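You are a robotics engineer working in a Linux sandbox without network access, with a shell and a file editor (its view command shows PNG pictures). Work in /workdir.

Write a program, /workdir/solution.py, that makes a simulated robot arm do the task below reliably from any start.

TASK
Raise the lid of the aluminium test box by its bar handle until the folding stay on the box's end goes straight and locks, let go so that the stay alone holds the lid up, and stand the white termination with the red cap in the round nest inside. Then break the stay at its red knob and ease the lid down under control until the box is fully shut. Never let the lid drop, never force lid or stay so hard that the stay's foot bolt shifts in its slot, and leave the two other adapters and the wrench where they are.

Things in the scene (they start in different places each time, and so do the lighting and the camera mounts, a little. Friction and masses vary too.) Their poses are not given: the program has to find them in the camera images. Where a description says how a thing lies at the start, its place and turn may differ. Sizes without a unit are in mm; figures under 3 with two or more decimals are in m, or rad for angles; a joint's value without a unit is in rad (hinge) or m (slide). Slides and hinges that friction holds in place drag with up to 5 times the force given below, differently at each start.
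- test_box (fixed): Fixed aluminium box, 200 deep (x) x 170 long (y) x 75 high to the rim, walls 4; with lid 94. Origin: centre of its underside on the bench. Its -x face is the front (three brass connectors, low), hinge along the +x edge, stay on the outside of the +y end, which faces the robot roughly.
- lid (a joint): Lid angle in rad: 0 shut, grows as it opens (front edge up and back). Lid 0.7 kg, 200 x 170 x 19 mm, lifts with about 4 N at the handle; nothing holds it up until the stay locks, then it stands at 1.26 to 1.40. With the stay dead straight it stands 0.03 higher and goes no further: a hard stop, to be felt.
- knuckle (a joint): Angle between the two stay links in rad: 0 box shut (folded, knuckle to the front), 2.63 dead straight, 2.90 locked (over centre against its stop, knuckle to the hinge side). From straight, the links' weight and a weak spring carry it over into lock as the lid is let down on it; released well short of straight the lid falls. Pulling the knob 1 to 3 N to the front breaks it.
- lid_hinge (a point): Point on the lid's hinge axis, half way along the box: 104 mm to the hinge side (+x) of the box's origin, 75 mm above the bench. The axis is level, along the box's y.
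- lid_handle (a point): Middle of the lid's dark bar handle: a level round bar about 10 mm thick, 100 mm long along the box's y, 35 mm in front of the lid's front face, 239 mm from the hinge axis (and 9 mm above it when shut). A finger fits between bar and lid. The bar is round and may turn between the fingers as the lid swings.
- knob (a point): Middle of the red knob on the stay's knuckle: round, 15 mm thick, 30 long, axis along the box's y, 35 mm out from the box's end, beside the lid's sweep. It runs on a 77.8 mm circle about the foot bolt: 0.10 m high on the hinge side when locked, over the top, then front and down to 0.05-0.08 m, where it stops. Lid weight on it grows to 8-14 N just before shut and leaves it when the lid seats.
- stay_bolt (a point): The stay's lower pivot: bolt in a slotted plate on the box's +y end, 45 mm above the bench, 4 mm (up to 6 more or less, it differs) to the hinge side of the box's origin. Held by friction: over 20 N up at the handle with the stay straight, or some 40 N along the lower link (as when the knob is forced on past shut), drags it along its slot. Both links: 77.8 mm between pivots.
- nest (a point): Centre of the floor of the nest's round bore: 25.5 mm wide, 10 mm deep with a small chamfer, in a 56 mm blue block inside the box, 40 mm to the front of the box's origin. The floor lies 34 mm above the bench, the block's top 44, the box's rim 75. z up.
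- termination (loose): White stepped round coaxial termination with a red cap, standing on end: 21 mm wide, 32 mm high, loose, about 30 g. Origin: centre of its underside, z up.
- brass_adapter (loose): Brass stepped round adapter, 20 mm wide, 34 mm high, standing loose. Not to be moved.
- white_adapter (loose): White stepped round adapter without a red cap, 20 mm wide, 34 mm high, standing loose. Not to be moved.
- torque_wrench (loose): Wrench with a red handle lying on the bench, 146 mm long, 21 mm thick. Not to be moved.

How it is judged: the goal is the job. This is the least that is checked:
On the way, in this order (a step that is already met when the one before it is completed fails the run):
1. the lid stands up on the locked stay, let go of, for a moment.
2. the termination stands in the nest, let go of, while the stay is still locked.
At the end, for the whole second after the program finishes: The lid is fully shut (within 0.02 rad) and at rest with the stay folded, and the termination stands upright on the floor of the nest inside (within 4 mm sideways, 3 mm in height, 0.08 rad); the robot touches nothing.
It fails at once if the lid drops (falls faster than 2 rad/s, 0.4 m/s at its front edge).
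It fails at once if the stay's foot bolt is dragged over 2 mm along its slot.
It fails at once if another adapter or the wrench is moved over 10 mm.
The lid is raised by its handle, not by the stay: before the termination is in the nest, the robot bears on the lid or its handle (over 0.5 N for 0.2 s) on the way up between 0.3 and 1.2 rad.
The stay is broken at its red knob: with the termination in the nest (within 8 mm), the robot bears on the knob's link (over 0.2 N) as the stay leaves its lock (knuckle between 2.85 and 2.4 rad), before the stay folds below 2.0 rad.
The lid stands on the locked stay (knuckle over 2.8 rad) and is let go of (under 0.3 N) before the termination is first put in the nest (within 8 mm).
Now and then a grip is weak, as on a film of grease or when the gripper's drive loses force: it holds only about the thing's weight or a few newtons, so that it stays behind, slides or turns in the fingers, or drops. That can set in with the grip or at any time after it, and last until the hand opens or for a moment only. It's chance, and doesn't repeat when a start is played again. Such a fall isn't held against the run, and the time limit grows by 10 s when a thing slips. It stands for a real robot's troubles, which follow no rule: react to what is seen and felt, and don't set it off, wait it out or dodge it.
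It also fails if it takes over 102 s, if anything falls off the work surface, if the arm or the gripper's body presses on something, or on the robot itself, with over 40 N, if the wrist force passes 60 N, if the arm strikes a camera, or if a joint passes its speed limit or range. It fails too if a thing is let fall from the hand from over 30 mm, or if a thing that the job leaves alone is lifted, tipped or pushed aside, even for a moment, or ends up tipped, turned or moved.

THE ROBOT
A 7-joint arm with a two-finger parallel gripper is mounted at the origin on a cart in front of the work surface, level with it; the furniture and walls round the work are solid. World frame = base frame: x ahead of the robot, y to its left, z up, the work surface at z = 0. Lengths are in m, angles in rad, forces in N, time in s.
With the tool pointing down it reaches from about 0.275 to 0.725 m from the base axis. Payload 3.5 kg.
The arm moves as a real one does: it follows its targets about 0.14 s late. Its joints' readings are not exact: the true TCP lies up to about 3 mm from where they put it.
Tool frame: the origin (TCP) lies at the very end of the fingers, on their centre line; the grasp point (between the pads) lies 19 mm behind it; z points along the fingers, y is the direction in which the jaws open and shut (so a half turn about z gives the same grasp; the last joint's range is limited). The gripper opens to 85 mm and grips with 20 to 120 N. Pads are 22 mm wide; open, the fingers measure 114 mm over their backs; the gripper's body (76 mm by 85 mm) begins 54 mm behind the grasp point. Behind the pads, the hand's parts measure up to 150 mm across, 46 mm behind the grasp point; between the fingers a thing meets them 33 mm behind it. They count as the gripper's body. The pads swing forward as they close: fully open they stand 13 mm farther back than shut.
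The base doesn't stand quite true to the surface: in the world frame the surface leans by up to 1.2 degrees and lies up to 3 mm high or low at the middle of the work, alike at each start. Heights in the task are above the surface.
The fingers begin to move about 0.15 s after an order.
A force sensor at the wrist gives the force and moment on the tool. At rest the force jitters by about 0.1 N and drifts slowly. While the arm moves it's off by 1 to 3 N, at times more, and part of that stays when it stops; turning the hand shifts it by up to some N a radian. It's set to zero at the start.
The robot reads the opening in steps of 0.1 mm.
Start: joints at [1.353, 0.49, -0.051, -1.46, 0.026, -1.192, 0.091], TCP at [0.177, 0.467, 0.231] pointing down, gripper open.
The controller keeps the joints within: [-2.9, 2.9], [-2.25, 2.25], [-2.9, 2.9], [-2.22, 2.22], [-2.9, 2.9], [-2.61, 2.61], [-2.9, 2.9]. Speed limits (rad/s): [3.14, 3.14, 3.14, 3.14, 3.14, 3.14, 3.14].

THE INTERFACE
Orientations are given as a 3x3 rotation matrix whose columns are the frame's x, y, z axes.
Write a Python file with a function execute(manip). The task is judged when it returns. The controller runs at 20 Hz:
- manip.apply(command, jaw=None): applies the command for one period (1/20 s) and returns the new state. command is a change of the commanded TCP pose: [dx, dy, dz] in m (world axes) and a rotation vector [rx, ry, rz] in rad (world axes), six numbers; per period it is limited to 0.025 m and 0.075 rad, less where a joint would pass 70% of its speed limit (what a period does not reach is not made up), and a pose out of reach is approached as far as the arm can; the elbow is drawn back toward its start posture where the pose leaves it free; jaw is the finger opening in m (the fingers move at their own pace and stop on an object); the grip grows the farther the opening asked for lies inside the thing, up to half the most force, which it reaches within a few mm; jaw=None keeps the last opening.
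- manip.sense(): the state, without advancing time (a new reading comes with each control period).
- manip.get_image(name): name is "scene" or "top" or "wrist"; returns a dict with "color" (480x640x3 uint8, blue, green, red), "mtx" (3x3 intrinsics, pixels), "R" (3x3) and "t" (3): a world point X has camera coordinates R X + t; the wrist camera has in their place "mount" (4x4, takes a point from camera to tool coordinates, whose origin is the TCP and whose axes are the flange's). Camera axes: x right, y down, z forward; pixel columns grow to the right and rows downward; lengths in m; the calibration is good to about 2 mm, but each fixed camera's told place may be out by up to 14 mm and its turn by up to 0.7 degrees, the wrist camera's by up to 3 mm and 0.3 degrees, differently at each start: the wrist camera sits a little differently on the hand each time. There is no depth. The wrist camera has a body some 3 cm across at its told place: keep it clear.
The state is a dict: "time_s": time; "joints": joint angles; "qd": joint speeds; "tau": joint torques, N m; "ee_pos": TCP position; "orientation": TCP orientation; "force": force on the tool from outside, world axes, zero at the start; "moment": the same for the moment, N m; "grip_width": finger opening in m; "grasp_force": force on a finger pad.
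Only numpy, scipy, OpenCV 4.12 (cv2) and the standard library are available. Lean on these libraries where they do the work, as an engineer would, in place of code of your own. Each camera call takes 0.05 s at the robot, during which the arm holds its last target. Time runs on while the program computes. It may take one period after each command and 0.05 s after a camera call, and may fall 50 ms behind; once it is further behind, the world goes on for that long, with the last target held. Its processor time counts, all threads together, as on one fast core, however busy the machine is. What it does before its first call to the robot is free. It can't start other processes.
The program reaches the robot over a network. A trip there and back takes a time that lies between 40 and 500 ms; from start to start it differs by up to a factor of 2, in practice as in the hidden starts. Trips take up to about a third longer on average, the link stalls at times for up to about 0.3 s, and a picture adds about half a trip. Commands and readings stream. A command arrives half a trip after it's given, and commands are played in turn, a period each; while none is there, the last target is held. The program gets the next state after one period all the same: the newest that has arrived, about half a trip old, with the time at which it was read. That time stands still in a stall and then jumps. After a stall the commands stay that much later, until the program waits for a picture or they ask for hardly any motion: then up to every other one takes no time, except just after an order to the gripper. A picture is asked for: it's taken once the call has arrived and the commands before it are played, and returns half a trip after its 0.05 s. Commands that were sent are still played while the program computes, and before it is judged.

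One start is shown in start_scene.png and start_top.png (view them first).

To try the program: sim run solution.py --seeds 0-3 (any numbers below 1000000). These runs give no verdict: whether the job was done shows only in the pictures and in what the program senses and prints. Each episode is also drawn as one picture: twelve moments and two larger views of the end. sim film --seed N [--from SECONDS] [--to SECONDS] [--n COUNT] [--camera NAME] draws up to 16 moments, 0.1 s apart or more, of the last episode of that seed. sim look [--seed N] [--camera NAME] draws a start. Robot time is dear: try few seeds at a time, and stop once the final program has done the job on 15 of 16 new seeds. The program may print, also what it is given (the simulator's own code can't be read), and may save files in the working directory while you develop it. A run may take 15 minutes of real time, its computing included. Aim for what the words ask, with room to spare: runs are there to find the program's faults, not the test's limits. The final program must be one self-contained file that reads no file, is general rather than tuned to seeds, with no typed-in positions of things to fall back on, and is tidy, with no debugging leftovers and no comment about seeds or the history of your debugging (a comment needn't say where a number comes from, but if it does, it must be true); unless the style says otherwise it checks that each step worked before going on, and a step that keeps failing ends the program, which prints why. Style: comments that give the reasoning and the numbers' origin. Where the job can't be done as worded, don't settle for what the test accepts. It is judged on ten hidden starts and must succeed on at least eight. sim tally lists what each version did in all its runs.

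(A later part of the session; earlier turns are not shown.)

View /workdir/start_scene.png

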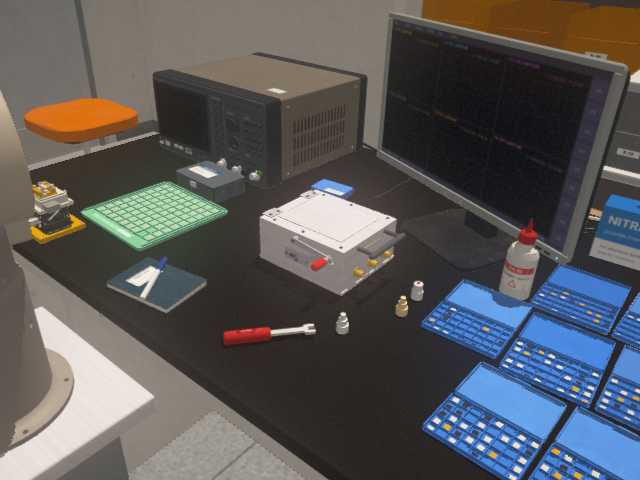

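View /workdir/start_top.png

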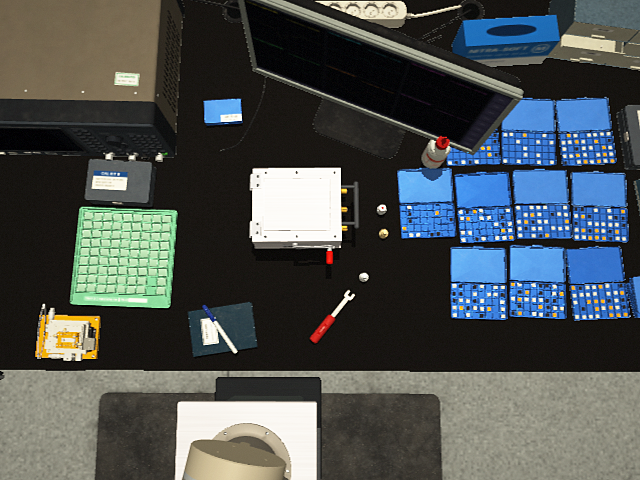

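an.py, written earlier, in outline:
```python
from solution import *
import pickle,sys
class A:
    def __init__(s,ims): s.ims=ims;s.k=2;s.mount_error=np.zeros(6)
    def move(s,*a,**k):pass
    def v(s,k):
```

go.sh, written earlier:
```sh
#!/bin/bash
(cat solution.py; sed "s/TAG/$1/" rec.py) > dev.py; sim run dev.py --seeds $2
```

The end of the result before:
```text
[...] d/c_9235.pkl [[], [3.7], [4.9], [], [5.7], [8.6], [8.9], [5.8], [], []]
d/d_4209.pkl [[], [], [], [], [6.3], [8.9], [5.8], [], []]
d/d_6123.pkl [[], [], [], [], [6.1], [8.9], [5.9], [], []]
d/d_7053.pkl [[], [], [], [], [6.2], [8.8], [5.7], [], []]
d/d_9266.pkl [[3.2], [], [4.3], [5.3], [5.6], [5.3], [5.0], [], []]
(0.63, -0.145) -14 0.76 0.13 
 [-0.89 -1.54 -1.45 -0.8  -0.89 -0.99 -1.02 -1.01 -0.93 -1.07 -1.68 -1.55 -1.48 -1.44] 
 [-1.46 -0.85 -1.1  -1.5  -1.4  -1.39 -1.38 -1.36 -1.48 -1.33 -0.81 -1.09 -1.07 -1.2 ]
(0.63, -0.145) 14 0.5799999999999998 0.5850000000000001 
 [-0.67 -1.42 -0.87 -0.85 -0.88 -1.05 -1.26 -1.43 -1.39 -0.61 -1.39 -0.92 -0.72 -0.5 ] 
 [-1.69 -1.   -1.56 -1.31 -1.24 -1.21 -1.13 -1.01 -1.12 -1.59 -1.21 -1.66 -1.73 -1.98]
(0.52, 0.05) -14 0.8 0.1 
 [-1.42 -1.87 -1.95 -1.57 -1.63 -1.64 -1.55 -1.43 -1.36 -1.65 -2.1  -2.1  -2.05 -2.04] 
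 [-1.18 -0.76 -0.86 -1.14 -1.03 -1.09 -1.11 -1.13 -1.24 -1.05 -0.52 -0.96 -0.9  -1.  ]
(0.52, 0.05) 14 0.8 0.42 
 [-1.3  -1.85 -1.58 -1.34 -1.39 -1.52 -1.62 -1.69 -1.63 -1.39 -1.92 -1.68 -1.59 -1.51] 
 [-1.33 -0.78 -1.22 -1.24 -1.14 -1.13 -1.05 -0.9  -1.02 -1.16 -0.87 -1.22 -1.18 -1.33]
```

```bash
cd /workdir; ./go.sh e 10; cat > inj.py <<'E'
_n={'w':0,'s':0}
_gw,_sc,_fn=grip_weak,sight_cap,lower_into_nest
def grip_weak(arm):
    _n['w']+=1
    return _n['w']==10 or _gw(arm)
def sight_cap(*a):
    _n['s']+=1;r=_sc(*a)
    return None if _n['s']==2 else r
def lower_into_nest(arm,box,nest,held,hand): return _fn(arm,box,nest+[-.001,.0032,0],held,hand)
E
(cat solution.py; sed "s/TAG/f/" rec.py; cat inj.py) > dev_inject.py; sim run dev_inject.py --seeds 13
```

```text
seed 10: ran (62.64 s)
  peaks (forces smoothed over 0.04 s; joint_speed as a share of its limit): {'wrist_N': 14.05, 'joint_speed': 0.57}
  printed:
    survey [(6, False), (6, True), (6, True)] [-0.] 0.34 [ 0.545  -0.1336  0.0027] 0.14 0.3
    bar 2.63
    stop [1.3385 0.0303] True 20.6417
    spin [-1.5    0.015]
    nest [0.0011 0.0004 0.    ] 30.1667
    grip 0.01827 59 [-0.     -0.0001 -0.0139] 35.1167
    held [-0.0005  0.0011 -0.0009]
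    down [ 0.     -0.      0.0006] [-0.0002  0.0001 -0.    ] [-0.1614  0.1522  2.1052] [-0.0266  0.019  -0.0001] 42.7667
    placed [ 0.0003 -0.0002  0.0315]
    knob 0.014355 17 50.4167
    shut -0.019 True 59.0417
    done: the termination stands in the nest and the lid is shut
    /workdir/d/e_9266.pkl
seed 10 drawn, picture: /workdir/pics/film_17_10.png
1 run
seed 13: ran (88.38 s, 0.09 s of it while the program computed)
  peaks (forces smoothed over 0.04 s; joint_speed as a share of its limit): {'wrist_N': 16.71, 'joint_speed': 0.44}
  printed:
    survey [(6, False), (6, True), (6, True)] [-0.0046] 0.64 [0.558  0.0364 0.0038] 0.1 0.32
    bar 2.56
    stop [1.3009 0.0202] True 19.8
    spin [0.    0.015]
    nest [ 0.0001 -0.0012  0.    ] 26.6417
    grip 0.017835 59 [-0.0007 -0.0002 -0.013 ] 31.9917
    down [-0.0001  0.0001 -0.0001] [-0.0004  0.0002 -0.    ] [-0.5101  0.3676  1.6493] [ 0.0558 -0.0191  0.0003] 37.9083
    the grip on the termination is weak: taking it again
    the termination is not where it should be: looking for it
    found [-0.2002  0.0474  0.0317]
    spin [0.    0.015]
    nest [ 0.0002 -0.0007  0.    ] 47.25
    grip 0.020735 1 [-0.0005 -0.0001 -0.0131] 52.7667
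    the grip on the termination is weak: taking it again
    grip 0.01769 59 [-0.0008 -0.0002 -0.0131] 59.1417
    held [0.     0.0014 0.    ]
    down [0.0002 0.0004 0.0109] [-0.0003 -0.0004  0.    ] [-0.4132  0.6037  4.5431] [ 0.0002  0.0182 -0.0002] 63.7917
    the termination has met the bore's rim: moving it over
    down [-0.0001  0.0001  0.0009] [ 0.0001  0.     -0.    ] [-0.3932  0.0836  1.857 ] [ 0.0213 -0.0139  0.0002] 68.8583
    placed [-0.0016  0.0018  0.0315]
    knob 0.014355 17 75.6083
    shut 0.01 True 84.725
    done: the termination stands in the nest and the lid is shut
    /workdir/d/f_0817.pkl
seed 13 drawn, picture: /workdir/pics/film_18_13.png
1 run
```

```bash
cd /workdir; cat > off2.py <<'E'
from an import *
import glob,io,contextlib
for f in sorted(glob.glob('d/[c-f]_*.pkl')):
    log,ims=pickle.load(open(f,'rb'));a=A(ims)
    if log[-1][2]['time_s']<50: continue
    a.look=a.wrist_view;a.delay=0;a.camera_error={'wrist':np.zeros(6)}
    def v(k):
        n,i,st=ims[k]
        if n!='wrist':return View(i['color'],i['mtx'],i['R'].T,-i['R'].T@i['t'])
        M=i['mount'];return View(i['color'],i['mtx'],st['orientation']@M[:3,:3],st['ee_pos']+st['orientation']@M[:3,3]).corrected(a.camera_error['wrist'])
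    a.v=v
    with contextlib.redirect_stdout(io.StringIO()): box=survey_box(a,find_box_roughly(v(0)))
    w=v(-1);k=box.knob(box.link_shut);g=cv2.cvtColor(w.color,6);gr=morph(g,cv2.MORPH_CLOSE,21)
    c,ar,sz=blobs(morph((g<.8*gr)&(gr>80),cv2.MORPH_OPEN,3));S=box.world(SCREWS[5])
    p=nearest(w,c,S,.006)
    St=[l[2] for l in log];t=np.array([s['time_s'] for s in St]);F=np.array([s['force'] for s in St]);t5=ims[5][2]['time_s']
    pull=(F[(t>t5-3.2)&(t<t5-2.8)].mean(0)-F[(t>t5-3)&(t<t5)])@box.axes@[.97,0,.24]
    print(f,'knob',(find_knob(w,k,.01)-w.project(k))/w.scale(k)*1e3,'front screw',None if p is None else (p-w.project(S))/w.scale(S)*1e3,'pull at stop',pull.max().round(1))
E
python3 off2.py; cp solution.py dbg_solution.py; sed -i '/# DBG/d' solution.py; python3 -m py_compile solution.py; awk 'length>120' solution.py; sed -n '/^def open_lid/,$p' solution.py; sim film --seed 10 --from 49 --to 62 --n 16
```

```text
d/c_1125.pkl knob [ 2.31 -0.12] front screw [1.64 0.08] pull at stop 9.0
d/c_3969.pkl knob [ 0.51 -1.51] front screw [ 0.23 -1.1 ] pull at stop 7.7
d/c_5344.pkl knob [ 1.05 -0.72] front screw [ 0.8 -0.4] pull at stop 9.6
d/c_9235.pkl knob [ 1.64 -0.36] front screw [ 1.22 -0.51] pull at stop 8.2
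d/d_4209.pkl knob [ 1.79 -1.01] front screw [ 1.45 -0.88] pull at stop 7.5
d/d_6123.pkl knob [-0.51 -1.14] front screw [-0.09 -0.89] pull at stop 8.3
d/d_7053.pkl knob [ 1.55 -1.59] front screw [ 1.32 -1.38] pull at stop 7.1
d/e_9266.pkl knob [0.51 0.1 ] front screw [0.35 0.4 ] pull at stop 8.9
d/f_0817.pkl knob [ 1.92 -0.87] front screw [ 2.77 -0.87] pull at stop 10.2
def open_lid(arm, box):
    stop = box.raised_lid_angle(0.0)
    # Leaning to the front puts one finger under the bar.  The hand also leans out toward the robot,
    # the more so when the box's front is turned away, to keep the wrist off the things behind the box.
    front, out = 0.8, np.clip(0.26 - 0.75 * box.axes[0, 0], 0.1, 0.42)
    bar = box.world(on_lid(0.0, HANDLE_RADIUS))
    while front > 0.55 and np.linalg.norm(bar - WRIST_TO_TCP * box.hand(front, out)[:, 2] - SHOULDER) > WRIST_REACH:
        front, out = front - 0.02, out + 0.015  # a far box: draw the wrist in

    def pose(angle, back=0.0):
        # The lean eases as the lid rises, so that the bar turns less between the pads.
        # The fingertips, 16 to 20 mm past the bar, stay short of the lid's face.
        hand = box.hand(front + (0.35 - front) * angle / stop, out)
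        return box.world(on_lid(angle, HANDLE_RADIUS)) + (0.016 + 0.003 * angle - back) * hand[:, 2], hand

    tangent = unit(pose(stop + 0.01)[0] - pose(stop)[0])

    def lock(angle):
        """Pull the stay straight and let the lid down on it.  Returns the angle and whether it locked."""
        for pull in (4.0, 6.0):  # with the overrun, about half the 20 N that would drag the bolt
            arm.settle()
            load = arm.load_gauge()
            angle, felt = arm.creep(pose, angle, stop + 0.08, arm.feeling_speed / HANDLE_RADIUS,
                                    lambda: -load()[0] @ tangent > pull)
            # Locked lies 0.03 below the stop; the rest takes the strain out of the arm.
            arm.follow(pose, angle, angle - 0.04, 0.8)
            angle -= 0.04
            arm.hold(0.3)
            # Bent the wrong way, the stay would have its knob some 20 mm farther forward.
            if find_knob(arm.look("scene"), box.knob(box.link_locked), 0.006) is not None:
                return angle, True
            if not felt:
                break
        return angle, False

    for _ in range(3):
        arm.order_jaw(0.024)  # any wider and the upper finger would not fit between bar and lid
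        arm.move_exactly(*pose(0.0, 0.04))
        arm.move(*pose(0.0), speed=0.05)
        arm.set_jaw(0.012)    # 2 mm of play: the bar can turn, and the arm does not fight the hinge
        angle, locked = 0.06, False
        arm.follow(pose, 0.0, angle, 0.7)
        arm.hold(arm.delay)
        if arm.pad_force > 0.3:  # the lid's weight lies on a pad
            arm.follow(pose, angle, stop - 0.03, 4.8)  # 7 mm short of the surveyed stop
            angle, locked = lock(stop - 0.03)
        if not locked:
            print("the lid does not stand on its stay: lowering it to start again")
            weight = arm.load_gauge()
            if arm.follow(pose, angle, 0.0, 1 + 4 * angle, until=lambda: weight()[0] @ tangent > 8):
                arm.move(np.array(arm.state["ee_pos"]))
                raise StepFailed("the stay does not look locked, yet the lid will not go down")
            angle = 0.0
        arm.set_jaw(0.026)
        arm.move(*pose(angle, 0.045))
        if locked:
            arm.move(arm.pos - 0.07 * box.axes[:, 0])  # clear of the lid before going down
            return
    raise StepFailed("the lid could not be raised onto its stay")


# ---------------------------------------------------------------- the termination

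def small_parts(top, box):
    """Tops of the small bright things standing on the bench near the box, reddest first."""
    b, _, r = channels(top)
    centres, _, size = blobs(morph(r > 100, cv2.MORPH_CLOSE, 3))
    size = size / top.scale(box.origin)
    centres = centres[(size.min(1) > 0.013) & (size.max(1) < 0.04)]
    u, v = np.round(centres).astype(int).T
    red = cv2.blur(np.maximum(redness(top), 0).astype(np.float32), (9, 9))[v, u]
    in_blue_tray = cv2.blur((b - r).astype(np.float32), (21, 21))[v, u] > 25
    tops = top.on_plane(centres, box.world(0.02 * UP), box.up) + (CAP_HEIGHT - 0.02) * box.up
    fits = (~in_blue_tray & box.outside(tops, 0.025) & (np.linalg.norm(tops, axis=1) < 0.76)
            & (np.linalg.norm(tops - box.origin, axis=1) < 0.45))
    return tops[fits][np.argsort(-red[fits])]


def clearest_spin(top, box, cap, first_place):
    """The turn of the hand that leaves the fingers most room round the termination.

    Whatever is bright in the first top picture counts as an obstacle (the dark handle, raised since,
    does not), except the termination itself at `first_place` and the box, whose walls are surveyed.
    """
    v, u = np.nonzero(morph(top.color.max(2) > 150, cv2.MORPH_OPEN, 2))
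    pixels = np.c_[u, v]
    pixels = pixels[np.linalg.norm(pixels - top.project(cap), axis=1) < 0.08 * top.scale(cap)]
    things = top.on_plane(pixels, box.world(0.02 * UP), box.up)
    things = things[(np.linalg.norm((things - first_place)[:, :2], axis=1) > 0.02) & box.outside(things, 0.01)]
    square = np.array([p for s in np.linspace(-1, 1, 41) for p in ((s, 1, 0), (s, -1, 0), (1, s, 0), (-1, s, 0))])
    walls = box.world(square * HALF_SIZE)
    if box.local(cap)[2] < 0.06:  # the fingertips will be below the block's top
        things = np.vstack([things, box.world(NEST_FLOOR + square * BLOCK_SIDE / 2)])

    def room(spin):
        # Half footprints of the open fingers, and of the hand up to the rim's height.  15 mm is plenty.
        axes = box.hand(spin=spin)[:2, :2]
        return min(np.max(np.abs((points - cap)[:, :2] @ axes) - half, axis=1).min(initial=0.015)
                   for points, half in ((things, (0.011, 0.033)), (walls, (0.020, 0.055))))

    best = max(SPINS, key=lambda spin: room(spin) - 0.002 * abs(spin))
    if room(best) < -0.003:  # more than the top picture's blur
        raise StepFailed("there is no room for the fingers round the termination")
    return best


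def find_nest(arm, box, hand):
    """The nest's floor, sighted with the hand turned as it will carry, so that camera errors cancel."""
    top = box.world(NEST_FLOOR + NEST_DEPTH * UP)
    for height in (0.15, 0.18):
        hover(arm, box, top - 0.02 * box.axes[:, 0] - 0.015 * hand[:, 0], height, hand)
        view = arm.look()
        b, _, r = channels(view)
        for pixels in outlines(morph((b > 1.25 * r) & (b - r > 18), cv2.MORPH_OPEN, 3)):
            if len(pixels) < 2 * BLOCK_SIDE * view.scale(top):
                continue
            low, high = np.percentile(box.local(view.on_plane(pixels, top, box.up)), [8, 92], axis=0)
            # The block's flanks show on the camera's side; on the other the outline is its top's edge.
            centre = np.where(box.local(view.centre) < NEST_FLOOR, high - BLOCK_SIDE / 2, low + BLOCK_SIDE / 2)
            centre[2] = NEST_FLOOR[2]
            if np.linalg.norm(centre - NEST_FLOOR) < 0.006:
                return box.world(centre)
    raise StepFailed("the nest's blue block is not where the box puts it")


def rise(arm, box, height):
    if box.local(arm.pos)[2] < height:
        arm.move(box.above(arm.pos, height))


def hover(arm, box, point, height, hand):
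    """Bring the TCP over a point, clear of the rim, but no nearer to the raised lid than the nest is."""
    rise(arm, box, 0.12)
    x, y, _ = box.local(point)
    arm.move(box.world([min(x, NEST_FLOOR[0]), y, height]), hand)


def find_termination(arm, box, top):
    """The cap's rough place.  It is only 3 pixels wide from the top, so the wrist camera decides."""
    places = list(small_parts(top, box)[:3])
    # The shut lid's handle may have hidden it from the top camera.
    places.insert(1, box.above(box.world(on_lid(0.0, HANDLE_RADIUS + 0.02)), CAP_HEIGHT))
    hand = box.hand()
    for place in places:
        hover(arm, box, place - 0.5 * hand @ arm.mount[:3, 3], 0.2, hand)
        view = arm.look()
        pixel = find_cap(view, place, 0.15)
        if pixel is not None:
            return view.on_plane(pixel, place, box.up)
    raise StepFailed("none of the small parts has a red cap")


def sight_cap(arm, box, rough, hand):
    """The red cap's place, or None.  Seen from straight above, an error in its height does no harm."""
    hover(arm, box, rough - hand @ arm.mount[:3, 3], 0.12, hand)
    view = arm.look()
    pixel = find_cap(view, rough, 0.025)
    return None if pixel is None else view.on_plane(pixel, rough, box.up)


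def search_cap(arm, box):
    """Triangulate the cap of a termination that has left the fingers near where they are now."""
    here, sightings = arm.pos, []
    for offset in ((0.03, 0.02), (-0.05, 0.08), (-0.05, 0.0), (0.03, 0.10)):
        hover(arm, box, here + box.axes[:, :2] @ offset, 0.17, box.hand())
        view = arm.look()
        centres, _ = cap_spots(view)
        for other, spots in sightings:
            for pixel, spot in itertools.product(centres, spots):
                point = cv2.triangulatePoints(view.matrix, other.matrix, pixel, spot)[:, 0]
                point = point[:3] / point[3]
                if np.linalg.norm(view.project(point) - pixel) < 2 and 0 < box.local(point)[2] < 0.085:
                    return point
        sightings.append((view, centres))
    return None


def hand_empty(arm):
    return arm.state["grip_width"] < NECK_WIDTH - 0.003


def grip_weak(arm):
    return arm.pad_force < 20 or hand_empty(arm)  # a sound grip reads 60 N


def touch_down(arm, box, goal):
    """Lower the held termination by feel, from 14 mm above where it should stand (TCP at `goal`).

    Returns how far above the goal it stopped, and the side on which it touched (a level vector).
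    """
    up, hand = box.up, arm.rot
    arm.move(goal + 0.014 * up)
    arm.hold(arm.delay + 0.1)
    load = arm.load_gauge()
    trim = np.zeros(3)

    def pose(depth):
        # Joint friction pulls the descending arm about 1 mm aside, half the bore's play: steer back.
        error = goal - arm.state["ee_pos"]
        trim[:] = np.clip(trim + (error - error @ up * up) * arm.fresh * 0.5 * DT / arm.delay, -0.002, 0.002)
        return goal + trim - depth * up, hand

    # Downward the arm is stiff, 10 N/mm or more, so the last millimetres are slower still.
    depth, felt = arm.creep(pose, -0.014, -0.0025, arm.feeling_speed,
                            lambda: load()[0] @ up > 3 or hand_empty(arm))
    if not felt:
        arm.creep(pose, depth, 0.004, arm.feeling_speed / 4, lambda: load()[0] @ up > 1.5 or hand_empty(arm))
    height = (arm.state["ee_pos"] - goal) @ up
    force, moment = load()
    # About the termination's underside, the moment is that of an upward force at the touching edge.
    side = np.cross(up, moment + (SENSOR_TO_TCP + TIP_HEIGHT) * np.cross(up, force))
    # Take the load off: let go of under load, the termination would jump.
    arm.step(goal + trim + (height + 0.0004) * up, hand)
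    arm.hold(arm.delay + 0.1)
    return height, side


def pick_up(arm, box, cap, hand):
    """Lift the termination above the rim.  Returns its cap in the tool frame, or None if not held."""
    grip = cap - (CAP_HEIGHT - TIP_HEIGHT) * box.up
    arm.move(box.above(grip, 0.1), hand)
    arm.move_exactly(grip + 0.025 * box.up, hand)
    arm.move(grip, speed=0.04)
    arm.hold(arm.delay + 0.2)
    held = (cap - arm.state["ee_pos"]) @ arm.state["orientation"]
    arm.set_jaw(NECK_WIDTH / 2)
    if not grip_weak(arm):
        if not arm.move(box.above(grip, RIM + TIP_HEIGHT + 0.014), until=lambda: grip_weak(arm)):
            return held
        if not hand_empty(arm) and not arm.move(grip + 0.02 * box.up, speed=0.08, until=lambda: hand_empty(arm)):
            touch_down(arm, box, grip)
    arm.set_jaw(PICK_OPENING)
    return None


def lower_into_nest(arm, box, nest, held, hand):
    """Carry the termination over and down to the nest's floor.  Returns early if it is lost."""
    cap_goal = nest + CAP_HEIGHT * box.up
    goal = cap_goal - hand @ held
    for point in (box.above(goal, box.local(arm.pos)[2]), goal + 0.022 * box.up):
        if arm.move(point, hand, until=lambda: hand_empty(arm)):
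            return
    view = arm.look()
    expected = arm.pos + arm.rot @ held
    pixel = find_cap(view, expected, 0.012)
    if hand_empty(arm):
        return
    if pixel is not None:
        # The cap lies somewhere on this ray.  If it sits across the pads as it was picked, the ray
        # tells how far it has sunk.  That is no surer than the height it was picked at, so split
        # the difference, unless it is so far down that the termination must have slid.
        sunk = (view.on_plane(pixel, expected, arm.rot[:, 0]) - expected) @ arm.rot[:, 2]
        sunk = np.clip(max(sunk / 2, sunk - 0.001), -0.003, 0.011)
        cap = view.on_plane(pixel, expected - sunk * box.up, box.up)
        goal = cap_goal - hand @ ((cap - arm.pos) @ arm.rot)
    for _ in range(4):
        height, side = touch_down(arm, box, goal)
        if height < NEST_DEPTH / 2 or hand_empty(arm):
            return
        print("the termination has met the bore's rim: moving it over")
        goal = goal - 0.0018 * unit(side)  # a little less than the bore's play
    raise StepFailed("the termination does not go into the bore")


def stands_in_nest(arm, box, nest):
    """Seen obliquely, a cap that sits high or leans shows farther off than the bore's 2.25 mm of play."""
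    rise(arm, box, 0.14)
    return find_cap(arm.look(), nest + CAP_HEIGHT * box.up, 0.003) is not None


def find_again(arm, box):
    """The cap of a termination that has slipped, if it stands where it can be picked up."""
    cap = search_cap(arm, box)
    if cap is None:
        raise StepFailed("the termination has slipped and its cap is not in sight: it may lie on its side")
    x, _, z = box.local(cap)
    # Upright on the bench or the box's floor the cap is 32 to 36 mm high, on the block or in it over 60.
    if z < 0.025 or 0.042 < z < 0.06:
        raise StepFailed("the termination has slipped and lies on its side")
    if x > NEST_FLOOR[0] + 0.02:
        raise StepFailed("the termination has slipped too far under the lid to be reached")
    return cap


def nest_termination(arm, box, top):
    arm.order_jaw(PICK_OPENING)
    first_place = find_termination(arm, box, top)

    def aim(rough):
        turned = box.hand(spin=clearest_spin(top, box, rough, first_place))
        return turned, find_nest(arm, box, turned), sight_cap(arm, box, rough, turned)

    hand, nest, cap = aim(first_place)
    for _ in range(4):
        if cap is None:
            print("the termination is not where it should be: looking for it")
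            hand, nest, cap = aim(find_again(arm, box))
            if cap is None:
                break
        held = pick_up(arm, box, cap, hand)
        if held is None:
            print("the grip on the termination is weak: taking it again")
            cap = sight_cap(arm, box, cap, hand)
            continue
        lower_into_nest(arm, box, nest, held, hand)
        arm.set_jaw(PICK_OPENING)
        if stands_in_nest(arm, box, nest):
            return
        cap = None
    raise StepFailed("the termination could not be stood in the nest")


# ---------------------------------------------------------------- shutting the lid

def shut_lid(arm, box):
    locked, shut = box.link_locked, box.link_shut

    def pose(angle, back=0.0):
        # Leaning to the front keeps the camera out from under the lid and brings one finger below
        # the knob; leaning out, and holding the knob 3 mm outboard, clears the links and the handle.
        hand = box.hand(np.interp(angle, [1.0, 2.1], [0.55, 0.87]), np.interp(angle, [1.5, 2.1], [0.15, 0.24]))
        return box.knob(angle) + 0.003 * box.axes[:, 1] + (0.017 - back) * hand[:, 2], hand

    def lead(angle):
        # A light pinch pulls the stay out of lock.  Past the top the lid presses the knob onto the
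        # lower finger, and the jaws part a little: the knob can turn, and cannot be forced past shut.
        return *pose(angle), np.interp(angle, [1.5, 1.9, 2.5], [0.014, 0.018, 0.022])

    def knob_left_behind():
        return arm.state["grip_width"] < 0.0142 and arm.pad_force < 0.1

    def knob_seen_at(angle):
        return find_knob(arm.look(), box.knob(angle), 0.005) is not None

    arm.move(box.world([-0.03, KNOB_Y + 0.005, 0.16]), pose(locked)[1])  # out past the lid's end first
    near_shut = shut - 0.13  # the last 10 mm are done by feel
    for _ in range(3):
        arm.move(*pose(locked, 0.06))
        if not knob_seen_at(locked):
            raise StepFailed("the knob is not where the locked stay puts it")
        arm.move(*pose(locked), speed=0.06)
        arm.set_jaw(0.014)
        # A sound pinch reads 17 N.  In 6.5 s the lid turns at under half the 2 rad/s of a drop.
        if arm.pad_force > 8 and not arm.follow(lead, locked, near_shut, 6.5, until=knob_left_behind):
            break
        print("the grip on the knob is weak: taking it again")
        arm.move(*pose(locked), speed=0.02)
        arm.set_jaw(0.034)
    else:
        raise StepFailed("the fingers get no hold on the knob")

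    angle, seated = arm.creep(pose, near_shut, shut + 0.06, 0.7 * arm.feeling_speed / LINK,
                              lambda: arm.pad_force < 0.3)
    if not seated:
        print("the lid's weight was not felt to leave the knob: checking by eye")
    arm.set_jaw(0.024)  # no wider: the lower finger is close to things on the bench
    arm.move(*pose(angle, 0.07), speed=0.1)
    if not knob_seen_at(shut):
        raise StepFailed("the stay has not folded all the way")


def execute(manip):
    arm = Arm(manip)
    try:
        top, scene = arm.look("top"), arm.look("scene")
        box = survey_box(arm, find_box_roughly(top))
        top = register(arm, "top", top, box)
        register(arm, "scene", scene, box)
        open_lid(arm, box)
        nest_termination(arm, box, top)
        shut_lid(arm, box)
    except StepFailed as reason:
        print(f"stopped: {reason}")
    else:
        print("done: the termination stands in the nest and the lid is shut")
picture: /workdir/pics/part_0_10.png
```

View /workdir/pics/part_0_10.png

View /workdir/pics/film_17_10.png

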